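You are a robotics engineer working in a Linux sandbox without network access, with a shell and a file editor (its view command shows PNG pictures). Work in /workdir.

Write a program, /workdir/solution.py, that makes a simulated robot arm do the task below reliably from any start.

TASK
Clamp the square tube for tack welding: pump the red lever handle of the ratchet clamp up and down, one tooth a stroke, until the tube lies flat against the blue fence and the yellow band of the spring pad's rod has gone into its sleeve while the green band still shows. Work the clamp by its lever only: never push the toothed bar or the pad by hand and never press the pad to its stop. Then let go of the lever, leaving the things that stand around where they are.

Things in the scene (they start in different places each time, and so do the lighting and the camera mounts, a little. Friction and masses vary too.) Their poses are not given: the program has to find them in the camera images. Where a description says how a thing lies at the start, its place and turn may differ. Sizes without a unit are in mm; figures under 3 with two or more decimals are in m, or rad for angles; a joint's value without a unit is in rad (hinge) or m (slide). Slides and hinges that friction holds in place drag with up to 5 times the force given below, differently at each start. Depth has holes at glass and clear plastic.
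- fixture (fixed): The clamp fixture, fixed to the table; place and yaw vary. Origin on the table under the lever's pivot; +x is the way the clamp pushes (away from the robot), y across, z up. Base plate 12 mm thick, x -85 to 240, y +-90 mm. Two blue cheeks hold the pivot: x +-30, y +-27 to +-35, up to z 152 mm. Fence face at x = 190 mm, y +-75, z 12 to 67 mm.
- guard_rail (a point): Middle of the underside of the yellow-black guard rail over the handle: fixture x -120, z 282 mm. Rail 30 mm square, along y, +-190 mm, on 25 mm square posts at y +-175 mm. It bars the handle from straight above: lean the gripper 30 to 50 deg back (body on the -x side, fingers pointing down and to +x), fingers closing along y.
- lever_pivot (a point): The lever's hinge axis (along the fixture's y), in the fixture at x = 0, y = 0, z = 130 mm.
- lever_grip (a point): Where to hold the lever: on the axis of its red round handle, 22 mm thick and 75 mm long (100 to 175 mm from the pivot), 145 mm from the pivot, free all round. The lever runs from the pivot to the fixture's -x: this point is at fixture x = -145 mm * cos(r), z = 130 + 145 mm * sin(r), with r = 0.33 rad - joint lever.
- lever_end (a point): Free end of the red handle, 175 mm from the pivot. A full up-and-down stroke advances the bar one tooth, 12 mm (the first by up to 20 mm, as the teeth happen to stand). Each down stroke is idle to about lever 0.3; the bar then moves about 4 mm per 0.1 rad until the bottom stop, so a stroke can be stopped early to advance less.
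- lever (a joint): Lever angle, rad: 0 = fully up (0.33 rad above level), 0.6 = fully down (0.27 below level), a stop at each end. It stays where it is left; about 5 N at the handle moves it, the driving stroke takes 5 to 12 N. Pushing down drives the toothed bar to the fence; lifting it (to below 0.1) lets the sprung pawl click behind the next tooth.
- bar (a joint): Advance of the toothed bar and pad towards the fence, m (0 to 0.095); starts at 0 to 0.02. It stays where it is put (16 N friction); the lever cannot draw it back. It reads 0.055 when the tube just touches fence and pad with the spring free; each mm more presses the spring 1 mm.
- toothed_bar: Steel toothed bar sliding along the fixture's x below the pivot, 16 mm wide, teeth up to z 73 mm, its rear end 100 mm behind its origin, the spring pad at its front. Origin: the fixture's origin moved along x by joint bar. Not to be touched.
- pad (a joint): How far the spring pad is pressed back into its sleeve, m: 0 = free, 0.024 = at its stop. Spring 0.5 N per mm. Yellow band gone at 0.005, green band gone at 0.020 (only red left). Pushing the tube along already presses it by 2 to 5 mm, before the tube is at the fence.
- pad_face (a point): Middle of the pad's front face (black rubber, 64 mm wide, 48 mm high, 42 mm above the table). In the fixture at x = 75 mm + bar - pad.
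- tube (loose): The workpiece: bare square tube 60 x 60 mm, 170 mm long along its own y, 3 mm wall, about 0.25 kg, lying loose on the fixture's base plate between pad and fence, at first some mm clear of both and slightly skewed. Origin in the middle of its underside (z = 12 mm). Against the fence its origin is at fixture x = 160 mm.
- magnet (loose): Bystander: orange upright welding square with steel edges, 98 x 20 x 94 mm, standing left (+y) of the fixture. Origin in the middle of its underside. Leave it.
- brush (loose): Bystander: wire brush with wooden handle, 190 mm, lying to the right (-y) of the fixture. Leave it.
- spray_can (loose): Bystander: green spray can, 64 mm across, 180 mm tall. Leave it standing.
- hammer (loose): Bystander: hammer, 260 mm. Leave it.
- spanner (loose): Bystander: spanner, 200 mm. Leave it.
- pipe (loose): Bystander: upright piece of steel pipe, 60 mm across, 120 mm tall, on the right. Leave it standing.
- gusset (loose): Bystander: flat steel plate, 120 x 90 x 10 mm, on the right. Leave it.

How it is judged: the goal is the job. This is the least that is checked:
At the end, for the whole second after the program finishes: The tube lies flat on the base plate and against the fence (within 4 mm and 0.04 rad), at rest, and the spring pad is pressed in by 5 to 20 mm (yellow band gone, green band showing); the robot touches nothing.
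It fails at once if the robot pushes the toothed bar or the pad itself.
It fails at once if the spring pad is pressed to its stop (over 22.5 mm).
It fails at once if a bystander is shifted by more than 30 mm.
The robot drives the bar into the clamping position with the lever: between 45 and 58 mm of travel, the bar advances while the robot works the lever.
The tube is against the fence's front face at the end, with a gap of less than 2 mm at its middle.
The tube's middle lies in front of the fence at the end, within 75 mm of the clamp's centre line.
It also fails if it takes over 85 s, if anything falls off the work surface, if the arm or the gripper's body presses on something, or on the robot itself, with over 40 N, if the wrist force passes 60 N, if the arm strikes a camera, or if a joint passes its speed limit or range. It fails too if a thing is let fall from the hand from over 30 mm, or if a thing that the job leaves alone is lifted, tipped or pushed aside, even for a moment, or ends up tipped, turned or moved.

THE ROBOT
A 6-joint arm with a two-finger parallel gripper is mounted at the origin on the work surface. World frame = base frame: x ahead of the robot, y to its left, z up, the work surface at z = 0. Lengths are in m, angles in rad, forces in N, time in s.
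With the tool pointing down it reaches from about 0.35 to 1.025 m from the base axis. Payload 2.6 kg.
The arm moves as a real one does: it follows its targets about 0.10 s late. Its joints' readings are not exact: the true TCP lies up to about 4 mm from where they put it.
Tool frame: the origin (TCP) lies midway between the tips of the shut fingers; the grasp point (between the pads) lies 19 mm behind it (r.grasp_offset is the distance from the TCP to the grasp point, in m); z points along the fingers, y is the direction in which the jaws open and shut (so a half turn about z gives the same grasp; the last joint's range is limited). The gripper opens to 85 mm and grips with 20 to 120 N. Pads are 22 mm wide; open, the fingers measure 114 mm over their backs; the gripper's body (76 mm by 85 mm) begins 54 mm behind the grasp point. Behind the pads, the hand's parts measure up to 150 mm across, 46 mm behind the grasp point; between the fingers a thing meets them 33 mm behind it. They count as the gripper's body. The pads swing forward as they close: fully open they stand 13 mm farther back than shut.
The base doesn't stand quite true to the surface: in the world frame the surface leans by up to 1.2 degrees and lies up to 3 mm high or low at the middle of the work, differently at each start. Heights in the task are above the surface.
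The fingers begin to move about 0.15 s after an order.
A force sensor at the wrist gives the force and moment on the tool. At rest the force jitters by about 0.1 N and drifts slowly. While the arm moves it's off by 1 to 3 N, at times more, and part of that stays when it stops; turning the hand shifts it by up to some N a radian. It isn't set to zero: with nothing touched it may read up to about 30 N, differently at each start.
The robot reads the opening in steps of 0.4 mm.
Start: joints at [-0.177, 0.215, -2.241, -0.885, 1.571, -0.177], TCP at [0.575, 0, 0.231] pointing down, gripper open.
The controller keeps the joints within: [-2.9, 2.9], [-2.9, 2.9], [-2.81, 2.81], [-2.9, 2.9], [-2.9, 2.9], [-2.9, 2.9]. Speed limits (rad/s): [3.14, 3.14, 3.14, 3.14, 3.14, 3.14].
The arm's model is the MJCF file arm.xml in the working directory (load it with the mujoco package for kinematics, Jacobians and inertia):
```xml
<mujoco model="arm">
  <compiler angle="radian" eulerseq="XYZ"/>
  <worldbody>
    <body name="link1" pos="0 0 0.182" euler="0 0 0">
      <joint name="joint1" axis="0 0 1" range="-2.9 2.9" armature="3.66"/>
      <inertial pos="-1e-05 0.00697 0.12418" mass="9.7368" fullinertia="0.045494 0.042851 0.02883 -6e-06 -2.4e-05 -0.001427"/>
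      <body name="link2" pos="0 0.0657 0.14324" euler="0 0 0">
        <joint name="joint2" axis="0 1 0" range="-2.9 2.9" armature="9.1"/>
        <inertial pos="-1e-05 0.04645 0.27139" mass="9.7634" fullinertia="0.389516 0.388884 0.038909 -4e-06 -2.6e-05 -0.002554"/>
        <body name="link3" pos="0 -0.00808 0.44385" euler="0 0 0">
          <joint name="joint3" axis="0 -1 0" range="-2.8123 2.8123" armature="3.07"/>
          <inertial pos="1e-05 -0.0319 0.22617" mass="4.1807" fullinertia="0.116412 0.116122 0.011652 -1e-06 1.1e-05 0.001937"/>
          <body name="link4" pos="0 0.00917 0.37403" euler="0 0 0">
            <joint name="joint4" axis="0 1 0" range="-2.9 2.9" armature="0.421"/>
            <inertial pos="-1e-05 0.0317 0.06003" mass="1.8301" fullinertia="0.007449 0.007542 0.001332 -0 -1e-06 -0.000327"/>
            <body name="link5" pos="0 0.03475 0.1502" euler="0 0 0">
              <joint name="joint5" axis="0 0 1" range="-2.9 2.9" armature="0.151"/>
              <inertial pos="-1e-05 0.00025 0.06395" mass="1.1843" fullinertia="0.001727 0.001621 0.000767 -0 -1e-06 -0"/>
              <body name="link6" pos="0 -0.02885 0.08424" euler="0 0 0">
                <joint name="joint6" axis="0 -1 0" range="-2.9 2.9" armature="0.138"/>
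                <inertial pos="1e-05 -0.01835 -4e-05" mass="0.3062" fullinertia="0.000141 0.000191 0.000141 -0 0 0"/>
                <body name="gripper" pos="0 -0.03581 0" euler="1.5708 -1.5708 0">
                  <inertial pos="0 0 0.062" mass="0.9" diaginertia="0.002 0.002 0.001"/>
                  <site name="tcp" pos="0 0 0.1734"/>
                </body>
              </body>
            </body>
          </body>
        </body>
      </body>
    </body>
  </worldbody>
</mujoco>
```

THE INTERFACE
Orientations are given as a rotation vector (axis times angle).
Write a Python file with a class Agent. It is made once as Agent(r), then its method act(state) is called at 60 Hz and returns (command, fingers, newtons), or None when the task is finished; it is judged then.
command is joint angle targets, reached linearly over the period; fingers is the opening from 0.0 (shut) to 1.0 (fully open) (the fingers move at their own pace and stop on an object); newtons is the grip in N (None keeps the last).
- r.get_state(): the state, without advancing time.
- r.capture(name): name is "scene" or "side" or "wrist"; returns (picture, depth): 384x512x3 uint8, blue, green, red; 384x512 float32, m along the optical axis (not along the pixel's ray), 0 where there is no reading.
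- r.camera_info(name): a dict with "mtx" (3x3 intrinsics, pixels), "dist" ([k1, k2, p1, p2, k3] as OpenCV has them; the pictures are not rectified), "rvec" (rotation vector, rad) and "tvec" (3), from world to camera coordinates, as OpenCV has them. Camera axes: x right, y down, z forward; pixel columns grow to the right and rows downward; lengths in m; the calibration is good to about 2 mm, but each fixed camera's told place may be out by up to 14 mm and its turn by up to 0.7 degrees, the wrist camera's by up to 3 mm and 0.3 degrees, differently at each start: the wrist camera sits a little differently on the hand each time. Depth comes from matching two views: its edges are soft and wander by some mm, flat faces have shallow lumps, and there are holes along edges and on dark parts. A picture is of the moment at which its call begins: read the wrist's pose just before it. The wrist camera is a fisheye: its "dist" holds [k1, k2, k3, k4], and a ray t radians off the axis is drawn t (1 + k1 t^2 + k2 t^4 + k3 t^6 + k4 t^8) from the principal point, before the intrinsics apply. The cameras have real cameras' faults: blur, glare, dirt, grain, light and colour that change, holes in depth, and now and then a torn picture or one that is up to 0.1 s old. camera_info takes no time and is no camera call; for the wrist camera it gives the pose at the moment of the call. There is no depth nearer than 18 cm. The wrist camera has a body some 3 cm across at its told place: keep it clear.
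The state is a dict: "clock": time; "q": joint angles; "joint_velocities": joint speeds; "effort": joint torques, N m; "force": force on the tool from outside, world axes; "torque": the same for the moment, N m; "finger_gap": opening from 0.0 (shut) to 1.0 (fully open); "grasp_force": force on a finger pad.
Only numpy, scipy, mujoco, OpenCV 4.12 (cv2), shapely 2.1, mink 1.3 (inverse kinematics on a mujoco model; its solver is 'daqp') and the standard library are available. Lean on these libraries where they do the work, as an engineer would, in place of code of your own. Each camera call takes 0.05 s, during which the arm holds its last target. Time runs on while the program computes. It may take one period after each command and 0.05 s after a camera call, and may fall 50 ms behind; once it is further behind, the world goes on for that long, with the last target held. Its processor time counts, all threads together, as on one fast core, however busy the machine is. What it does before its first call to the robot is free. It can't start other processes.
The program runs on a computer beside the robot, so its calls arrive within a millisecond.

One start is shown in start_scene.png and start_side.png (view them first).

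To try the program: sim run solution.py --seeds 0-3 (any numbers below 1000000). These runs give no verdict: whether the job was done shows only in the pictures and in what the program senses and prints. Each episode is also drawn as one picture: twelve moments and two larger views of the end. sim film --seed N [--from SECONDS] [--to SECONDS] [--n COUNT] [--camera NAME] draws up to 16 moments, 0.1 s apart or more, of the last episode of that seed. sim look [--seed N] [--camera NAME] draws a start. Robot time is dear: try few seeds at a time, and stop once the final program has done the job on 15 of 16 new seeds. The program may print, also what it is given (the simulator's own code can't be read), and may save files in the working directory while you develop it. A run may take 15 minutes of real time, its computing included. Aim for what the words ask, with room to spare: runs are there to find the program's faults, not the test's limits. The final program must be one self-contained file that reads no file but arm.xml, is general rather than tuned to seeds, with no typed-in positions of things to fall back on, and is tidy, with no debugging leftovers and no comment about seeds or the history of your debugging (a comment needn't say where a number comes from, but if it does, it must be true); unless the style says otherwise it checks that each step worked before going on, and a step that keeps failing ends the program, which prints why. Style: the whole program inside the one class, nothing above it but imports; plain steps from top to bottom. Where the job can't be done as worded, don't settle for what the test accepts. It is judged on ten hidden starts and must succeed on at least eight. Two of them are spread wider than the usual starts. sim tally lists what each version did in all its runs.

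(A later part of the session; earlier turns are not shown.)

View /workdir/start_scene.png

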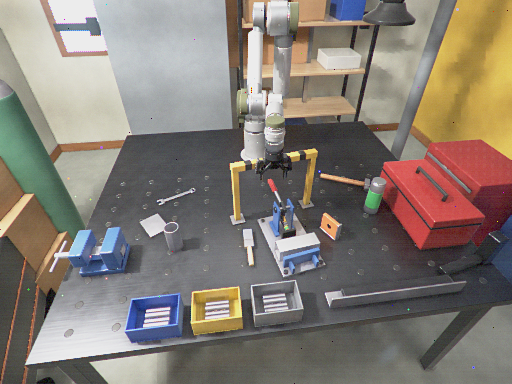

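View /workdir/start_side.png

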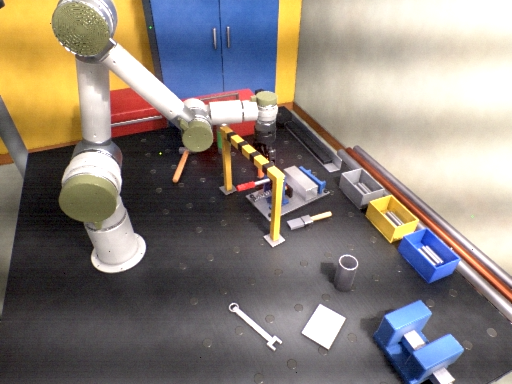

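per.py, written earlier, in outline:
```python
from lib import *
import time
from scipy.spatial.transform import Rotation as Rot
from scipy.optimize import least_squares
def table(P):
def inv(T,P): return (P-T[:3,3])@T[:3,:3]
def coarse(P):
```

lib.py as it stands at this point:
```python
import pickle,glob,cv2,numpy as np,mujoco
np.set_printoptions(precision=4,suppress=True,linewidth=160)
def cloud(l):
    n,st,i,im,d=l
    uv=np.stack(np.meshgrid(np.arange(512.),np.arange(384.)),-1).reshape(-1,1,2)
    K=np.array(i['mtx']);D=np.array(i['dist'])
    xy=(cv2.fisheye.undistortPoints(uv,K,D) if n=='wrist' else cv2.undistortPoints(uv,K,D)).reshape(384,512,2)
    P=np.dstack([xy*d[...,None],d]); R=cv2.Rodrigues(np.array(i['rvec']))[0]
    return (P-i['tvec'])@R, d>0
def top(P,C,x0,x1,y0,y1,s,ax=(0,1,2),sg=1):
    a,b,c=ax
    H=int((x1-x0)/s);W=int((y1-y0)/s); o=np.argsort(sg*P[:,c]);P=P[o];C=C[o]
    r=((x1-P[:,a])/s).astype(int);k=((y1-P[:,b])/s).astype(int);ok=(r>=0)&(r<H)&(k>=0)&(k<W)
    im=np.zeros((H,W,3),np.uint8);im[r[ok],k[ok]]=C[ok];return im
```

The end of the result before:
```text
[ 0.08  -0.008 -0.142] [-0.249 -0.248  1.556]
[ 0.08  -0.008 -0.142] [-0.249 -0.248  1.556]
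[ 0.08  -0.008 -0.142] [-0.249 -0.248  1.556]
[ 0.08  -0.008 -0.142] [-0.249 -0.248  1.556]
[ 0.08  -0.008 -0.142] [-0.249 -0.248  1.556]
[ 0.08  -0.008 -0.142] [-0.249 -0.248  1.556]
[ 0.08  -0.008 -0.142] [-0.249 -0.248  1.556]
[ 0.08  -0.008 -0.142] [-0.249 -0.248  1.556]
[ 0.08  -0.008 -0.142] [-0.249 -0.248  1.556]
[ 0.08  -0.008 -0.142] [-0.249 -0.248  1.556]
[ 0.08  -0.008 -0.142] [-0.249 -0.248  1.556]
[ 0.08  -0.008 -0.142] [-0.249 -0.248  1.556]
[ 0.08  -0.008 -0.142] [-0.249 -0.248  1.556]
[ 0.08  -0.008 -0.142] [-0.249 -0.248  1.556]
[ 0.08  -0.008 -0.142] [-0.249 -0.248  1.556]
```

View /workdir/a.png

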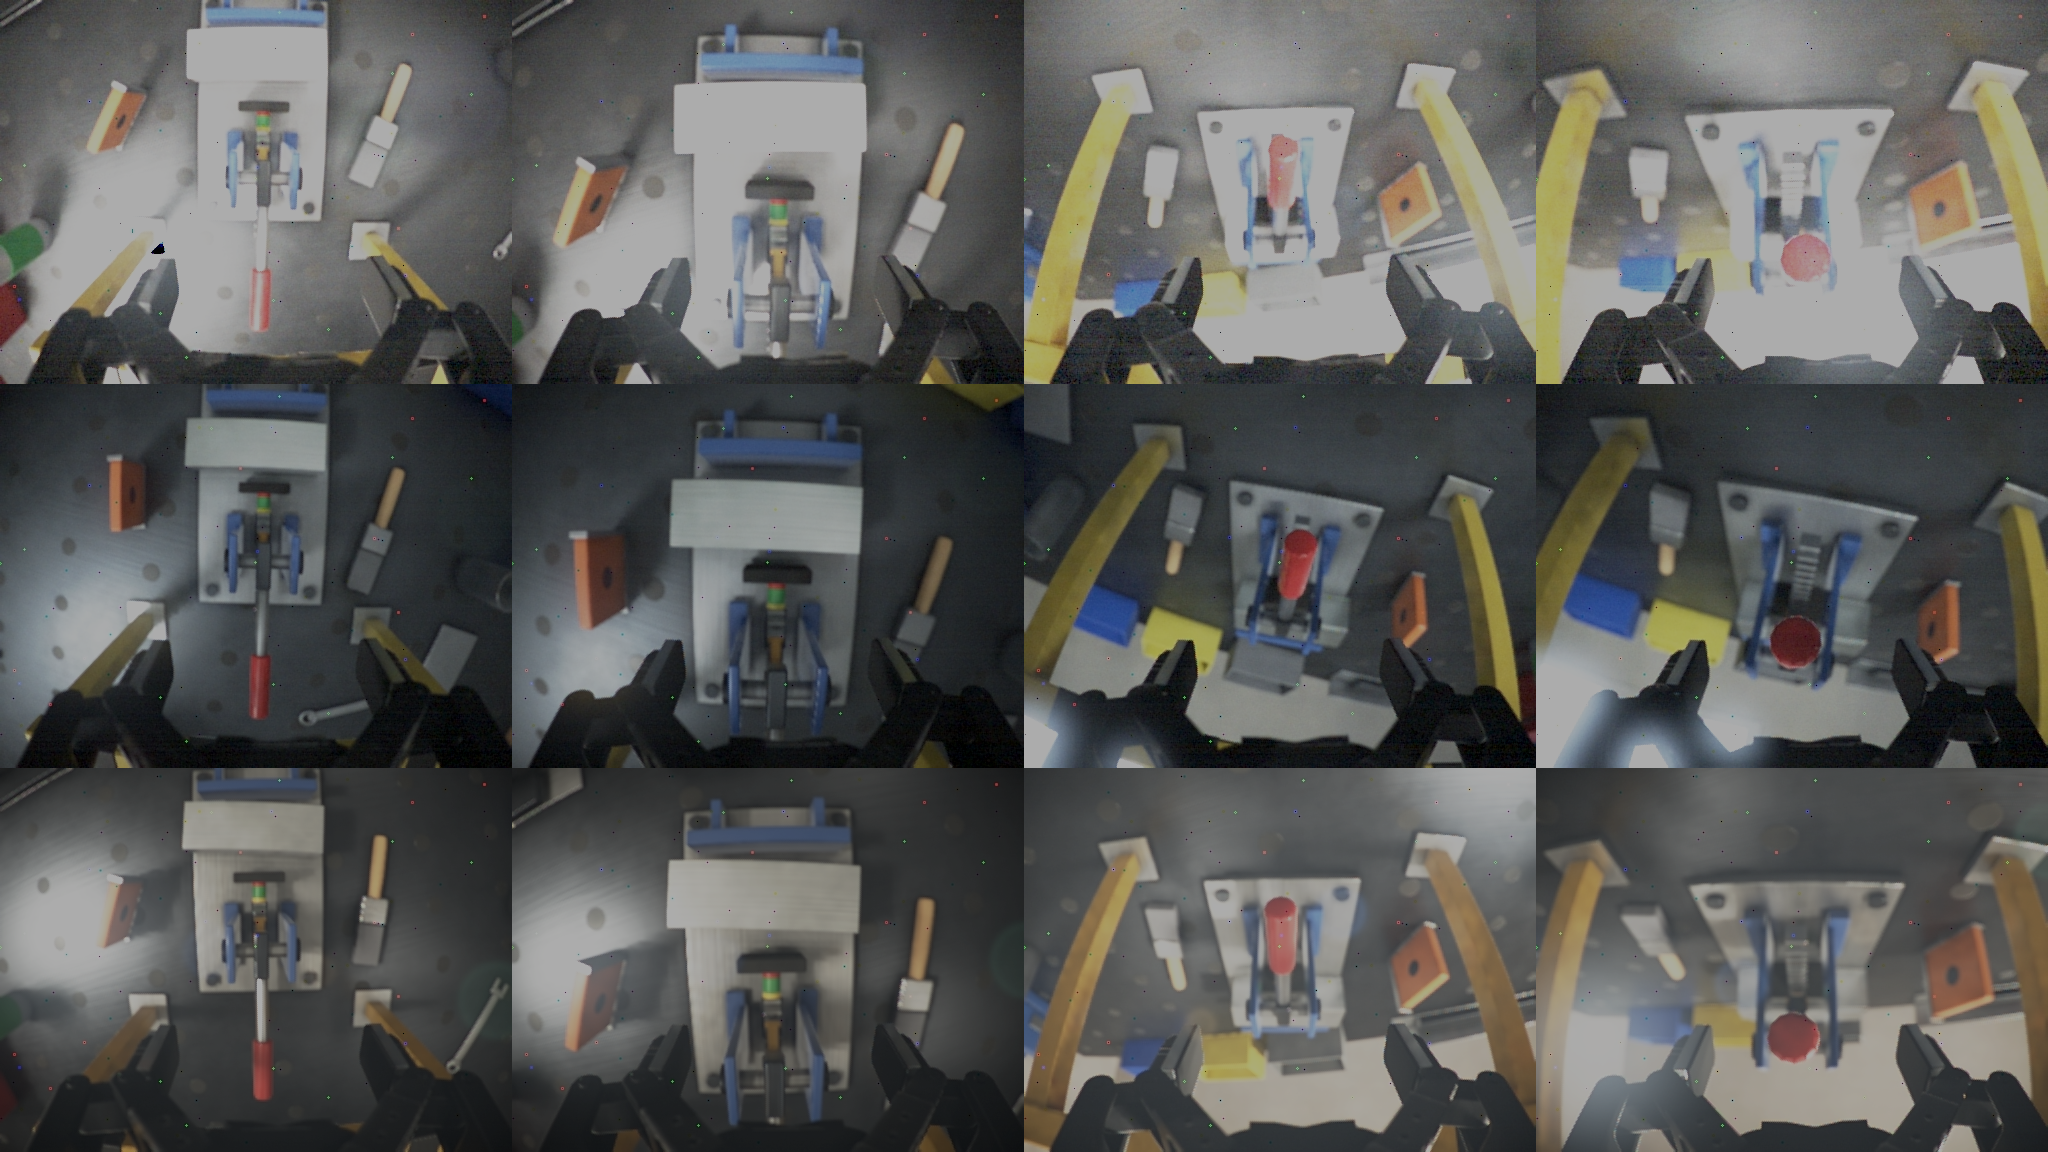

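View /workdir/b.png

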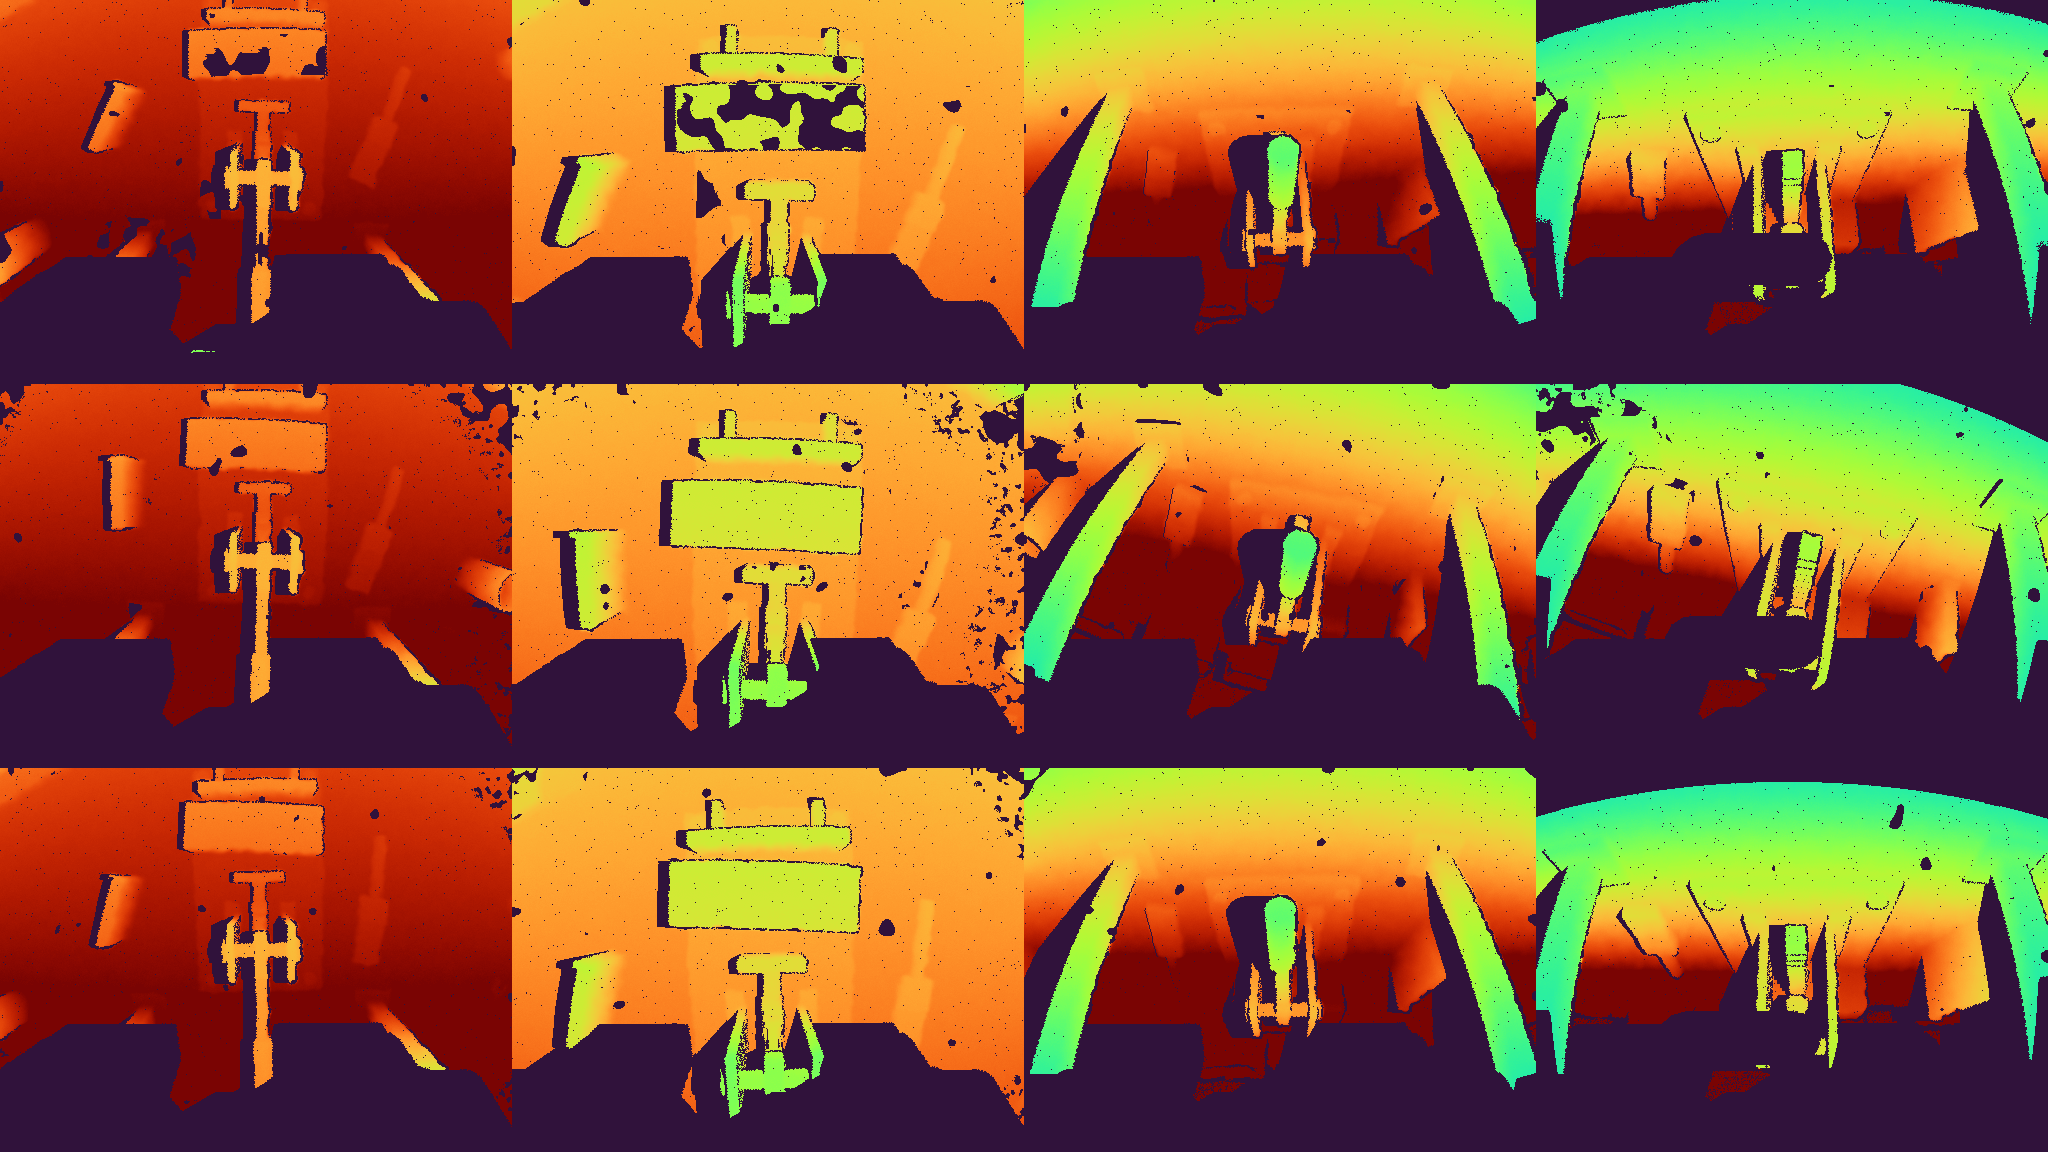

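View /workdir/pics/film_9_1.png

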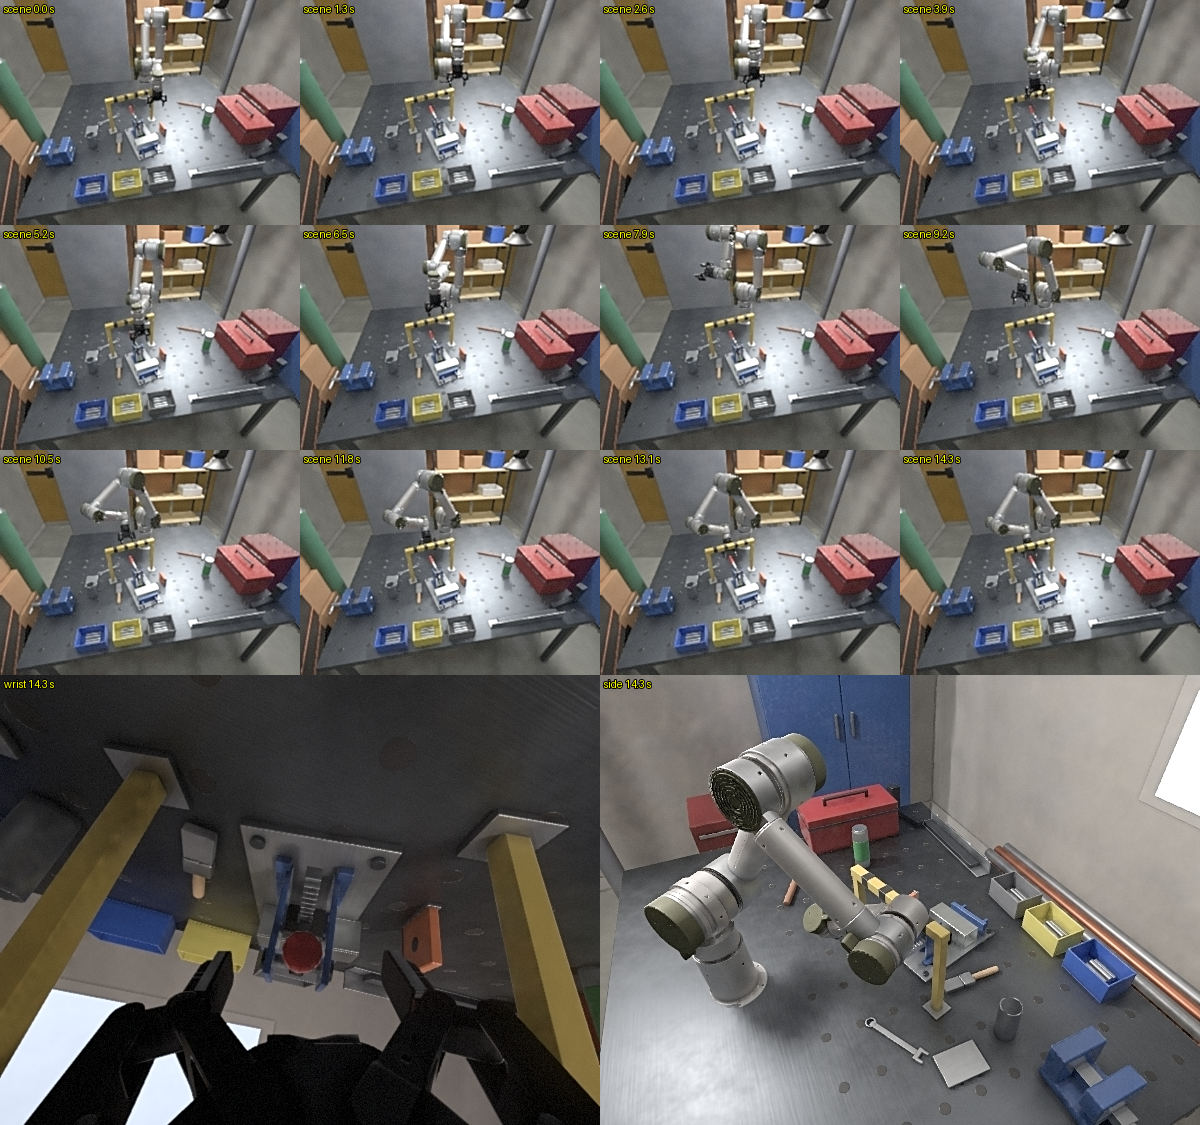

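```bash
cd /workdir; cat > v4.py <<'E'
from per import *
from scipy.optimize import least_squares
def boxd(Q,c,h):
    d=abs(Q-c)-h;return np.linalg.norm(np.maximum(d,0),axis=1)+np.minimum(d.max(1),0)
def posts(Q): return boxd(np.c_[Q[:,0],abs(Q[:,1])],[-.12,.175],[.0125,.0125])
def fit(P,T):
    for tol in(.02,.006):
        Q=inv(T,P);k=(abs(posts(Q))<tol)&(Q[:,2]>.03)&(Q[:,2]<.27);Q=Q[k][::5]
        s=least_squares(lambda p:posts(inv(planar(*p),Q)),[0,0,0],loss='cauchy',f_scale=.001);T=T@planar(*s.x)
    return T,len(Q),np.median(abs(s.fun))
rows=[]
for f in sorted(glob.glob('data/q*.pk')):
    L,tr,T0=pickle.load(open(f,'rb'));ims=[];print(f)
    for n,l in enumerate(L):
        P,ok=cloud(l);P=P[ok];C=l[3][ok];Q=inv(T0,P);near=(abs(Q[:,:2])<.35).all(1)
        T=T0@table(Q[near]);
        if n!=2:T,c,e=fit(P,T)
        D=np.linalg.inv(T0)@T;print(n,D[:3,3]*1e3,Rot.from_matrix(D[:3,:3]).as_rotvec(),c,e)
        Q=inv(T,P);k=(abs(Q[:,1])<.006)
        if n==0:continue
        a=top(Q[k],np.maximum(C[k],90),0,.2,-.2,.25,.001,(2,0,1))
        for x in(-.175,-.1,0,.075,.19):a[::3,int((.25-x)*1e3)]=(0,255,0)
        k=(Q[:,2]>.03)&(Q[:,2]<.2);b=top(Q[k],np.maximum(C[k],60),-.2,.2,-.2,.25,.001,(1,0,2))
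        for x in(-.1325,-.03,.03,.19):b[::3,int((.25-x)*1e3)]=(0,255,0)
        b[200,::3]=(0,255,0)
        ims.append(np.vstack([a,b]))
    rows.append(np.hstack(ims))
cv2.imwrite('a.png',np.vstack(rows))
E
python v4.py
```

View /workdir/a.png

```text
data/q6_7078.pk
0 [ 1.2362 -2.0079  0.0026] [-0.0002  0.0003 -0.0227] 472 0.0007023958643358717
1 [ 1.656  -0.9119 -0.7221] [ 0.0006 -0.0009 -0.0216] 283 0.0005641680734730543
2 [ 0.      0.     -1.9438] [ 0.0013 -0.0009  0.    ] 283 0.0005641680734730543
3 [ 4.4686 -7.8169 -0.5761] [-0.0079 -0.0051 -0.0246] 2982 0.0005776488178654005
4 [ 3.7733 -7.0552 -0.9223] [-0.0055 -0.0054 -0.0245] 2179 0.0005712305987702511
data/q7_7076.pk
0 [ 1.5233 -0.1129 -0.0128] [-0.      0.0001 -0.0287] 444 0.0009440532370427121
1 [ 1.8161 -1.64    0.5381] [-0.0021  0.0007 -0.027 ] 328 0.0007447625101051382
2 [ 0.     -0.      0.0487] [-0.0012  0.001   0.    ] 328 0.0007447625101051382
3 [  1.2915 -11.4959  -0.4022] [-0.0054  0.0046 -0.0263] 2828 0.0005775657458691012
4 [  1.1236 -11.3889  -0.2543] [-0.0046  0.0053 -0.0266] 2091 0.0005375898685190776
data/q8_7079.pk
0 [-3.083   1.1033  0.0177] [-0.0001  0.0001  0.0215] 622 0.0006889829436276564
1 [-3.465   1.8346 -0.1999] [-0.0003  0.0005  0.0233] 316 0.0009608326578038895
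2 [ 0.      0.     -0.7195] [0.0005 0.0005 0.    ] 316 0.0009608326578038895
3 [ 2.7698 -2.1904  1.5307] [ 0.004  -0.0012  0.0219] 3035 0.0005882252918546944
4 [-10.6582   5.4079   2.5645] [ 0.0064 -0.001   0.0954] 1597 0.0006473405765887556
```

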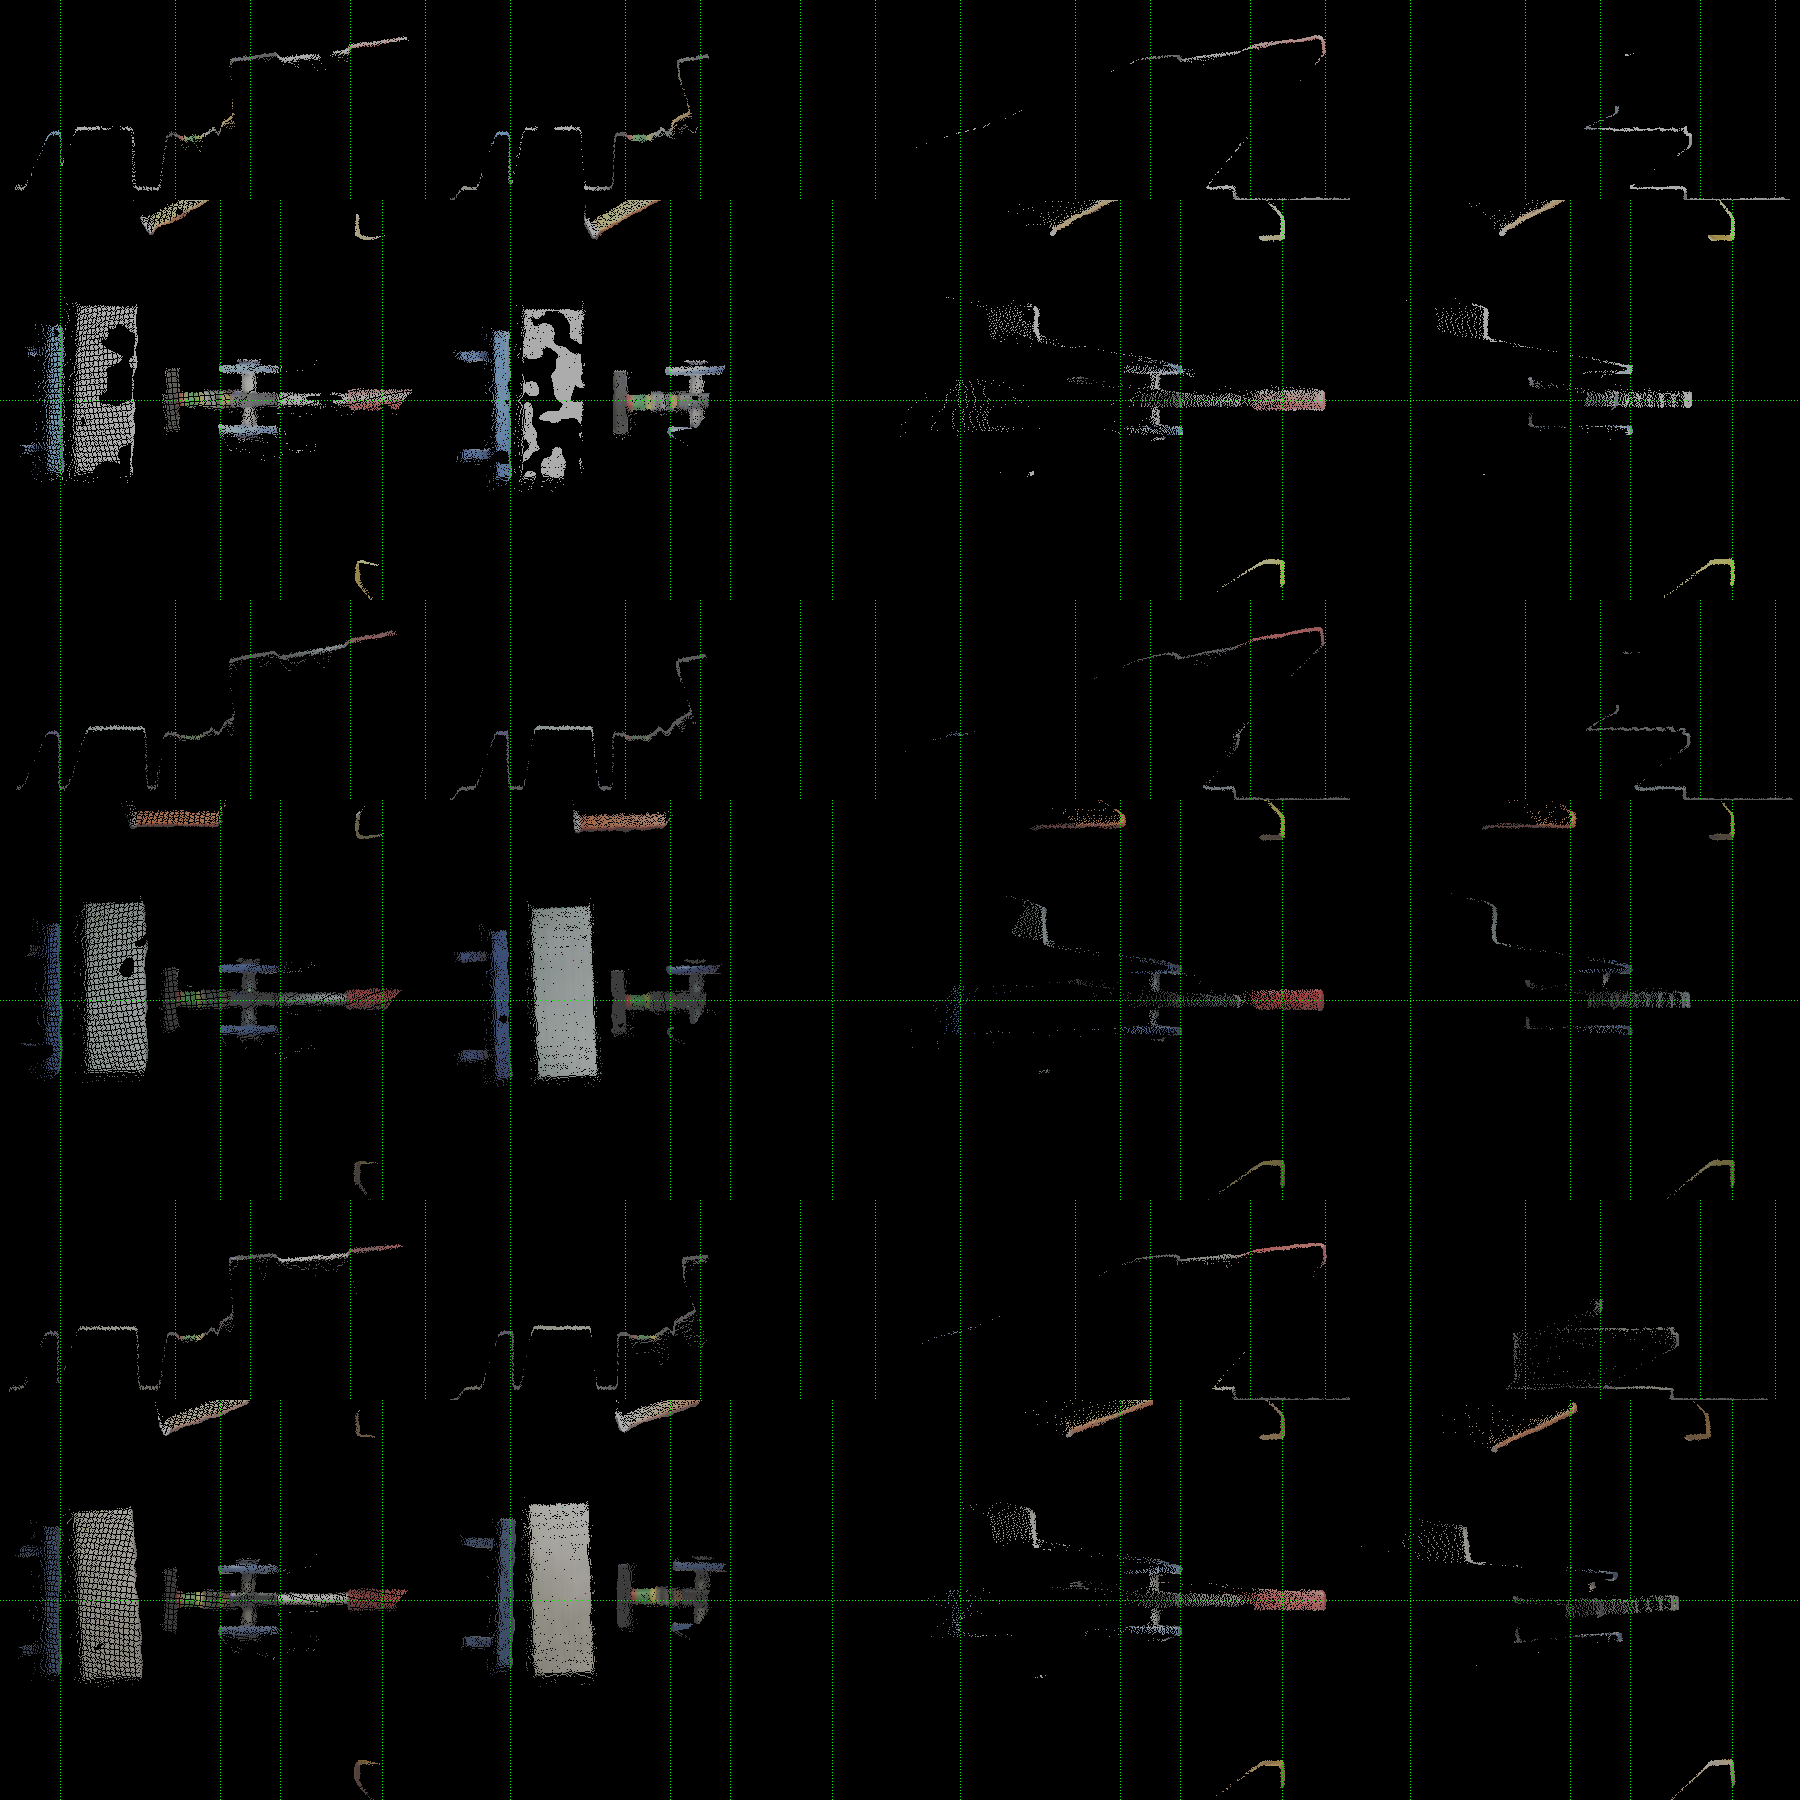

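```bash
cd /workdir; cat > solution.py <<'E'
import cv2
import mink
import mujoco
import numpy as np
from scipy.optimize import least_squares
from scipy.spatial.transform import Rotation, Slerp


class Agent:
    """Pumps the ratchet clamp's lever until the tube is clamped against the fence.

    The wrist is flipped for the pumping: with the wrist as it starts, a gripper that leans back
    would put joint 4 out of range. Flipped, the wrist camera hangs below the hand, clear of the
    guard rail, and sees the toothed bar's rear end after every stroke.

    Poses are 4x4 matrices, units are m, rad, N and s. A hand pose is that of the grasp point.
    Steps are generators that yield one command per control period.
    """

    DT = 1 / 60

    # The clamp, in the fixture's frame.
    PIVOT_HEIGHT = 0.130
    LEVER_RISE = 0.33            # above level, at lever angle 0
    HANDLE_RADIUS = 0.011
    BAR_PER_RAD = 0.040
    TOOTH = 0.012
    BAR_AT_FENCE = 0.055         # the tube touches fence and pad, spring free
    GREEN_GONE = 0.020           # pad travel at which the green band is gone

    # How it is worked.
    HOLD_RADIUS = 0.150
    LEAN = np.radians(36)        # with the lever fully up; the hand then turns with the lever
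    TOP, BOTTOM = 0.03, 0.575    # ends of a stroke, just short of the lever's stops
    PAD_GOAL = 0.0125            # middle of the green band
    GRIP = 80.0
    FORCE_LIMIT = 52.0

    def __init__(self, r):
        self.r = r
        self.arm = mink.Configuration(mujoco.MjModel.from_xml_path("arm.xml"))
        self.reach = mink.FrameTask("tcp", "site", position_cost=1.0, orientation_cost=0.3)
        self.limits = [mink.ConfigurationLimit(self.arm.model)]
        self.grasp_to_tcp = self.pose([0, 0, r.grasp_offset])

        lens = r.camera_info("wrist")
        pixels = np.dstack(np.meshgrid(np.arange(512.0), np.arange(384.0))).reshape(-1, 1, 2)
        rays = cv2.fisheye.undistortPoints(pixels, lens["mtx"], lens["dist"]).reshape(-1, 2)
        self.rays = np.c_[rays, np.ones(len(rays))]

        self.state = r.get_state()
        self.q = np.array(self.state["q"])
        self.fingers = 1.0
        self.job = self.run()

    def act(self, state):
        self.state = state
        return next(self.job, None)

    # ------------------------------------------------------------------ the job

    def run(self):
        try:
            yield from self.clamp_tube()
        except RuntimeError as why:
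            print("Stopped:", why)
            yield from self.open_fingers()

    def clamp_tube(self):
        # Rise clear of the guard rail and find the fixture from above.
        lifted = self.hand_pose()[:3, 3] + [0, 0, 0.17]
        yield from self.move(self.pose(lifted, self.leaning(0.12)), 1.0)
        fixture = yield from self.observe(self.find_fixture, "find the fixture")
        self.roll = self.roll_towards_arm(fixture)
        over_clamp = fixture @ self.pose([0, 0, 0.42], self.leaning(0.0))
        over_pad = fixture @ self.pose([0.075, 0, 0.23], self.leaning(0.17))
        turn = self.handle_pose(0.0)[:3, :3]
        behind_rail = fixture @ self.pose([-0.195, 0, 0.375], turn)
        before_handle = fixture @ self.pose([-0.19, 0, 0.25], turn)
        yield from self.move(over_clamp, 1.0)

        bar_goal = self.BAR_AT_FENCE + self.PAD_GOAL
        for attempt in range(2):
            # Flip the wrist, come down behind the rail and measure the lever from close by.
            upright = self.q
            yield from self.flip_wrist(self.solve(behind_rail, [upright[0], 0, -2.1, 1.9, -1.57, 0]))
            yield from self.move(before_handle, 1.0)

            # Take the handle, pump, let go.
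            yield from self.take_handle(fixture, before_handle)
            bar = yield from self.pump(bar_goal, pawl_engaged=attempt > 0)
            yield from self.open_fingers()
            if self.state["finger_gap"] < 0.9:
                raise RuntimeError("the fingers did not open")

            # Go back the same way and look at the bands and the tube from above.
            yield from self.move(before_handle, 1.3)
            yield from self.move(behind_rail, 0.9)
            yield from self.flip_wrist(upright)
            yield from self.move(over_pad, 1.3)
            pressed = yield from self.observe(lambda view: self.measure_pad(view, fixture), "see the bands")
            gap, skew = yield from self.observe(lambda view: self.measure_tube(view, fixture), "see the tube")
            yield from self.move(over_clamp, 1.1)
            print(f"Bar at {bar * 1e3:.1f} mm, pad pressed {pressed * 1e3:.1f} mm, "
                  f"tube {gap * 1e3:.1f} mm from the fence and skewed {skew:.3f} rad.")
            if pressed > 0.0075:
                break
            bar_goal = bar + self.PAD_GOAL - pressed
        else:
            raise RuntimeError("the yellow band is still not well inside the sleeve")
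        if abs(gap) > 0.004 or abs(skew) > 0.04:
            raise RuntimeError("the pad is pressed, but the tube does not seem flat against the fence")
        print("The tube is clamped.")

    def take_handle(self, rough_fixture, before_handle):
        """Measure fixture and lever, reach in and shut the fingers on the handle."""
        for _ in range(2):
            self.fixture, self.lever = yield from self.observe(
                lambda view: self.measure_lever(view, rough_fixture), "locate the lever")
            yield from self.move(self.fixture @ self.handle_pose(self.lever), 1.5)
            yield from self.wait(0.3)
            self.force_zero = np.array(self.state["force"])
            self.give = np.zeros(3)

            # Shut gradually, so that the hand has time to centre itself on the handle.
            for opening in np.r_[np.linspace(0.45, 0.22, 60), np.zeros(30)]:
                self.fingers = opening
                yield self.follow_lever(self.lever)
            if self.holding():
                return
            yield from self.open_fingers()
            yield from self.move(before_handle, 1.3)
        raise RuntimeError("could not grip the handle")

    def pump(self, goal, pawl_engaged):
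        """Stroke the lever until the bar is at the goal; returns where the bar is."""
        bar = yield from self.observe(self.measure_bar, "see the toothed bar")
        top, misses = self.TOP, 0
        while bar < goal - 0.0015:
            if self.state["clock"] > 68:
                raise RuntimeError("out of time")
            still_to_turn = (goal - bar) / self.BAR_PER_RAD
            if pawl_engaged and self.lever < self.BOTTOM - 0.04:
                bites_at = self.lever
            else:
                bites_at = self.BOTTOM - self.TOOTH / self.BAR_PER_RAD
                yield from self.turn_lever(top)
            yield from self.turn_lever(min(bites_at + still_to_turn, self.BOTTOM))
            pawl_engaged = True

            before, bar = bar, (yield from self.observe(self.measure_bar, "see the toothed bar"))
            print(f"Lever at {self.lever:.2f} rad, bar at {bar * 1e3:.1f} mm.")
            if bar - before < 0.0007:
                misses += 1
                top -= 0.015
                if misses == 4:
                    raise RuntimeError("the strokes do not advance the bar")
        return bar

    def turn_lever(self, end):
        """Carry the handle along its arc to a lever angle, or until it meets a stop."""
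        start = self.lever
        for share in self.ramp(0.4 + 2.2 * abs(end - start)):
            yield self.follow_lever(start + share * (end - start))
            if not self.holding():
                raise RuntimeError("the handle slipped from the fingers")
            if np.linalg.norm(self.force()) > self.FORCE_LIMIT:
                raise RuntimeError("the lever is too hard to move")

    def follow_lever(self, lever):
        """One command on the handle's arc, giving way to force along the lever and across it."""
        self.lever = lever
        axes = self.fixture[:3, :3] @ self.lever_axes(lever)
        push = self.force() @ axes * [1, 1, 0]
        self.give += 2.5e-4 * (push - np.clip(push, -2.0, 2.0)) * self.DT
        if np.linalg.norm(self.give) > 0.015:
            raise RuntimeError("the handle does not follow the expected arc")
        target = self.fixture @ self.handle_pose(lever)
        target[:3, 3] += axes @ self.give
        return self.command(self.solve(target, self.q))

    def holding(self):
        return abs(self.state["finger_gap"] * 0.085 - 2 * self.HANDLE_RADIUS) < 0.006

    def force(self):
        return self.state["force"] - self.force_zero

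    # ------------------------------------------------------------------ geometry

    @staticmethod
    def pose(position, rotation=np.eye(3)):
        matrix = np.eye(4)
        matrix[:3, :3], matrix[:3, 3] = rotation, position
        return matrix

    def flat_pose(self, x, y, yaw):
        return self.pose([x, y, 0], Rotation.from_euler("z", yaw).as_matrix())

    @staticmethod
    def local(frame, points):
        return (points - frame[:3, 3]) @ frame[:3, :3]

    @staticmethod
    def leaning(lean):
        """Hand pointing down and, by the lean, to +x, with its camera on the +x side."""
        return Rotation.from_euler("xy", [np.pi, -lean]).as_matrix()

    def lever_axes(self, lever):
        """Columns: along the lever towards the pivot, along the hinge, upward along the arc."""
        return Rotation.from_euler("y", self.LEVER_RISE - lever).as_matrix()

    def handle_pose(self, lever):
        """Hand on the handle, camera underneath, in the fixture's frame."""
        axes = self.lever_axes(lever)
        on_lever = (Rotation.from_euler("x", self.roll).as_matrix()
                    @ self.leaning(self.LEAN + self.LEVER_RISE) @ np.diag([-1, -1, 1]))
        return self.pose([0, 0, self.PIVOT_HEIGHT] - self.HOLD_RADIUS * axes[:, 0], axes @ on_lever)

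    @staticmethod
    def roll_towards_arm(fixture):
        """Roll about the round handle that keeps joint 4 off the rail when the clamp stands askew."""
        askew = np.arctan2(fixture[1, 0], fixture[0, 0]) - np.arctan2(fixture[1, 3], fixture[0, 3])
        return -np.clip(0.8 * (askew - np.clip(askew, -0.3, 0.3)), -0.35, 0.35)

    # ------------------------------------------------------------------ motion

    def hand_pose(self):
        self.arm.update(self.q)
        tcp = self.arm.get_transform_frame_to_world("tcp", "site").as_matrix()
        return tcp @ np.linalg.inv(self.grasp_to_tcp)

    def solve(self, hand, seed):
        self.arm.update(np.array(seed, float))
        self.reach.set_target(mink.SE3.from_matrix(hand @ self.grasp_to_tcp))
        for _ in range(100):
            if np.linalg.norm(self.reach.compute_error(self.arm)) < 2e-5:
                return self.arm.q
            step = mink.solve_ik(self.arm, [self.reach], 1.0, "daqp", damping=1e-6, limits=self.limits)
            self.arm.integrate_inplace(step / max(1.0, np.abs(step).max() / 0.2), 1.0)
        raise RuntimeError("a pose is out of the arm's reach")

    def command(self, q):
        if np.abs(q - self.q).max() > 2.6 * self.DT:
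            raise RuntimeError("a joint would have to move too fast")
        self.q = q
        return q, self.fingers, self.GRIP

    def ramp(self, seconds):
        t = np.linspace(0, 1, round(seconds / self.DT) + 1)[1:]
        return t * t * (3 - 2 * t)

    def wait(self, seconds):
        for _ in self.ramp(seconds):
            yield self.command(self.q)

    def open_fingers(self):
        self.fingers = 1.0
        yield from self.wait(0.9)

    def move(self, goal, seconds):
        """Straight move through free space; backs off and gives up if the hand meets something."""
        start, untouched = self.hand_pose(), np.array(self.state["force"])
        turn = Slerp([0, 1], Rotation.from_matrix([start[:3, :3], goal[:3, :3]]))
        trail = []
        for share in self.ramp(seconds):
            position = start[:3, 3] + share * (goal - start)[:3, 3]
            trail.append(self.q)
            yield self.command(self.solve(self.pose(position, turn(share).as_matrix()), self.q))
            if np.linalg.norm(self.state["force"] - untouched) > 20:
                for q in trail[:-20:-1]:
                    yield self.command(q)
                raise RuntimeError("the hand met something on its way")

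    def flip_wrist(self, goal):
        """Joint move between the two wrist postures, arching high over the rail."""
        start = self.q
        _, shoulder, elbow = (start + goal)[:3] / 2
        lift_shoulder, lift_elbow = 0.05 - shoulder, -1.3 - elbow
        arch = np.array([0, lift_shoulder, lift_elbow, lift_elbow - lift_shoulder, 0, 0])
        for share in self.ramp(3.3):
            yield self.command(start + share * (goal - start) + 4 * share * (1 - share) * arch)

    # ------------------------------------------------------------------ seeing

    def observe(self, measure, what):
        """Let the arm settle, then take wrist pictures until the measure (None if not) succeeds."""
        yield from self.wait(0.25)
        for _ in range(6):
            yield from self.wait(0.1)
            camera = self.r.camera_info("wrist")
            picture, depth = self.r.capture("wrist")
            seen = depth.ravel() > 0
            points = self.rays[seen] * depth.ravel()[seen, None]
            points = (points - camera["tvec"]) @ cv2.Rodrigues(camera["rvec"])[0]
            result = measure({"camera": camera, "picture": picture, "points": points})
            if result is not None:
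                return result
        raise RuntimeError("could not " + what)

    @staticmethod
    def within(points, x, y, z):
        low, high = np.transpose([x, y, z])
        return points[((points > low) & (points < high)).all(axis=1)]

    def level(self, frame, points):
        """The frame, tilted and lifted onto the table top."""
        table = self.within(self.local(frame, points[::7]), (-0.4, 0.4), (-0.4, 0.4), (-0.03, 0.03))
        if len(table) < 500:
            return None
        terms = np.c_[table[:, :2], np.ones(len(table))]
        keep = np.ones(len(table), bool)
        for tolerance in (0.012, 0.008, 0.005, 0.004, 0.003, 0.003):
            plane = np.linalg.lstsq(terms[keep], table[keep, 2], rcond=None)[0]
            keep = np.abs(terms @ plane - table[:, 2]) < tolerance
        tilt = Rotation.from_rotvec([plane[1], -plane[0], 0]).as_matrix()
        return frame @ self.pose([0, 0, plane[2]], tilt)

    def find_fixture(self, view):
        """Rough fixture pose: slide and turn its outline, layer by layer, over a height map."""
        table = self.level(self.pose([*self.hand_pose()[:2, 3], 0]), view["points"])
        if table is None:
            return None
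        layers = [  # heights, and the rectangles (x from, x to, |y| from, |y| to) that have them
            ((-0.006, 0.006), [(-0.085, 0.10, 0.095, 0.11), (-0.11, -0.09, 0.0, 0.09)]),  # table
            ((0.006, 0.018), [(-0.085, 0.10, 0.04, 0.09)]),                               # base plate
            ((0.060, 0.080), [(0.13, 0.17, 0.0, 0.07)]),                                  # tube
            ((0.140, 0.160), [(-0.03, 0.03, 0.025, 0.037)]),                              # cheeks
            ((0.080, 0.200), [(-0.17, -0.03, 0.0, 0.008)]),                               # lever
        ]
        cell, half = 0.004, 0.44
        points = self.local(table, view["points"])
        edges = np.arange(-half, half + cell / 2, cell)
        maps = []
        for heights, _ in layers:
            layer = self.within(points, (-half, half), (-half, half), heights)
            maps.append(np.float32(np.histogram2d(layer[:, 0], layer[:, 1], [edges, edges])[0] > 0))

        x, y = np.mgrid[-50:51, -50:51] * cell
        best_score, best = 0.0, None
        for yaw in np.arange(-0.8, 0.81, 0.04):
            along, across = x * np.cos(yaw) + y * np.sin(yaw), np.abs(y * np.cos(yaw) - x * np.sin(yaw))
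            score = 0.0
            for found, (_, boxes) in zip(maps, layers):
                outline = np.float32(sum((along > a) & (along < b) & (across >= c) & (across < d)
                                         for a, b, c, d in boxes))
                score += cv2.filter2D(found, -1, outline / outline.sum(), borderType=cv2.BORDER_CONSTANT)
            if score.max() > best_score:
                i, j = np.unravel_index(score.argmax(), score.shape)
                best_score, best = score.max(), (edges[i] + cell / 2, edges[j] + cell / 2, yaw)
        return table @ self.flat_pose(*best) if best_score > 0.6 * len(layers) else None

    def measure_lever(self, view, fixture):
        """Exact fixture pose from the rail's two posts, and the lever angle from the handle."""
        fixture = self.level(fixture, view["points"])
        if fixture is None:
            return None

        def off_posts(shift, points):  # distance from the posts' rear and inner faces
            x, y, _ = self.local(self.flat_pose(*shift), points).T
            return np.maximum(-0.1325 - x, 0.1625 - np.abs(y))

        for margin in (0.03, 0.008, 0.004):
            points = self.local(fixture, view["points"][::5])
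            x, y = 0.0125 + margin, 0.0125 + margin
            posts = [self.within(points, (-0.12 - x, -0.12 + x), (side - y, side + y), (0.04, 0.27))
                     for side in (-0.175, 0.175)]
            if min(map(len, posts)) < 100:
                return None
            fit = least_squares(off_posts, np.zeros(3), args=(np.vstack(posts),),
                                loss="soft_l1", f_scale=0.001)
            fixture = fixture @ self.flat_pose(*fit.x)
        if np.median(np.abs(fit.fun)) > 0.0015:
            return None

        handle = self.within(self.local(fixture, view["points"]), (-0.17, -0.1), (-0.005, 0.005), (0.08, 0.21))
        x, y, z = (handle - [0, 0, self.PIVOT_HEIGHT]).T
        radius = np.hypot(x, z)
        rise = np.arctan2(z, -x) - np.sqrt(self.HANDLE_RADIUS ** 2 - y ** 2) / radius
        rise = rise[(radius > 0.115) & (radius < 0.165)]
        if len(rise) < 60:
            return None
        lever = self.LEVER_RISE - np.median(rise)
        return (fixture, lever) if -0.05 < lever < 0.65 else None

    def measure_bar(self, view):
        """Advance of the bar: its rear end, compared with the cheeks' rear edges."""
        points = self.local(self.fixture, view["points"])
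        cheeks = np.vstack([self.within(points, (-0.04, -0.022), (side - 0.005, side + 0.005), (0.05, 0.11))
                            for side in (-0.031, 0.031)])
        end = self.within(points, (-0.11, -0.005), (-0.006, 0.006), (0.052, 0.066))
        if len(cheeks) < 40 or len(end) < 30:
            return None
        return np.median(end[:, 0]) - np.median(cheeks[:, 0]) - 0.030 + 0.100

    def measure_pad(self, view, fixture):
        return 0.0125

    def measure_tube(self, view, fixture):
        return 0.0, 0.0
E
cat > dev.py <<'E'
import sys; sys.path.insert(0,'/workdir')
import os,pickle,time,numpy as np
import solution
class Spy:
    def __init__(s,r): s.r=r; s.log=[]; s.grasp_offset=r.grasp_offset
    def get_state(s): return s.r.get_state()
    def camera_info(s,n): return s.r.camera_info(n)
    def capture(s,n):
        st=s.r.get_state();i=s.r.camera_info(n);im,d=s.r.capture(n);s.log.append((n,st,i,im,d));return im,d
class Agent(solution.Agent):
    def __init__(s,r): super().__init__(Spy(r)); s.tr=[]; s.res=[]
    def observe(s,m,what):
        def mm(v):
            x=m(v); s.res.append((what,x,getattr(s,'fixture',None)))
            if x is None: print('  retry',what)
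            return x
        x=yield from super().observe(mm,what)
        if what=='find the fixture': print('fixture',x[:3,3].round(3),round(np.arctan2(x[1,0],x[0,0]),2),'roll',round(s.roll_towards_arm(x),2))
        if what=='locate the lever': print('lever',round(x[1],3))
        return x
    def act(s,st):
        c=super().act(st)
        f=s.force()@s.fixture[:3,:3]@s.lever_axes(s.lever) if hasattr(s,'force_zero') else np.zeros(3)
        s.tr.append((st,c,getattr(s,'lever',0),f,getattr(s,'give',np.zeros(3)).copy()))
        if c is None:
            n=f'data/r{int(time.time())%100000:05d}_{os.getpid()}.pk';pickle.dump((s.r.log,s.tr,s.res),open(n,'wb'));print(n)
        return c
E
cat > t1.py <<'E'
from lib import *
import solution,time
def mk(l):
    class R:
        grasp_offset=.0187
        def camera_info(s,n):return l[2]
        def get_state(s):return l[1]
    return solution.Agent(R())
def view(l):
    P,ok=cloud(l);return dict(camera=l[2],picture=l[3],points=P[ok])
if __name__=='__main__':
  for f in sorted(glob.glob('data/q*.pk')):
    L,tr,T0=pickle.load(open(f,'rb'));a=mk(L[0]);F=a.find_fixture(view(L[0]));print(F[:3,3],T0[:3,3])
    t=time.time();a.fixture,lev=a.measure_lever(view(L[3]),F);print((np.linalg.inv(T0)@a.fixture)[:3,3],lev,time.time()-t,a.measure_bar(view(L[4])))
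    a.roll=0;q=a.solve(a.fixture@a.handle_pose(0),[0,0,-2.1,1.9,-1.57,0]);t=time.time();print(q,a.solve(a.fixture@a.handle_pose(0.01),q),time.time()-t)
E
python t1.py
```

```text
[0.598  0.0349 0.0092] [0.594  0.038  0.0093]
[ 0.0045 -0.0078 -0.0006] 0.19936717581694718 0.03646445274353027 0.009905347507400561
[ 0.0165  0.5219 -1.6522  1.9288 -1.3918  0.2684] [ 0.0187  0.5172 -1.6632  1.9129 -1.3879  0.2685] 0.0002830028533935547
[ 0.586  -0.1451  0.0003] [ 0.586  -0.146   0.0003]
[ 0.0013 -0.0116 -0.0004] 0.14583196821588557 0.03682589530944824 0.01109784580504311
[-0.8459  0.761  -1.4235  2.2192 -2.1093 -1.0132] [-0.8512  0.7603 -1.4314  2.2089 -2.1194 -1.0158] 0.0003037452697753906
[ 0.63   -0.0211  0.0007] [ 0.63   -0.022   0.0007]
[ 0.0028 -0.0023  0.0016] 0.23974558956280942 0.0348658561706543 0.009785596941775832
[-0.1773  0.5498 -1.6117  1.9165 -1.5396  0.0774] [-0.1766  0.5442 -1.6241  1.8997 -1.5384  0.0777] 0.0002989768981933594
```

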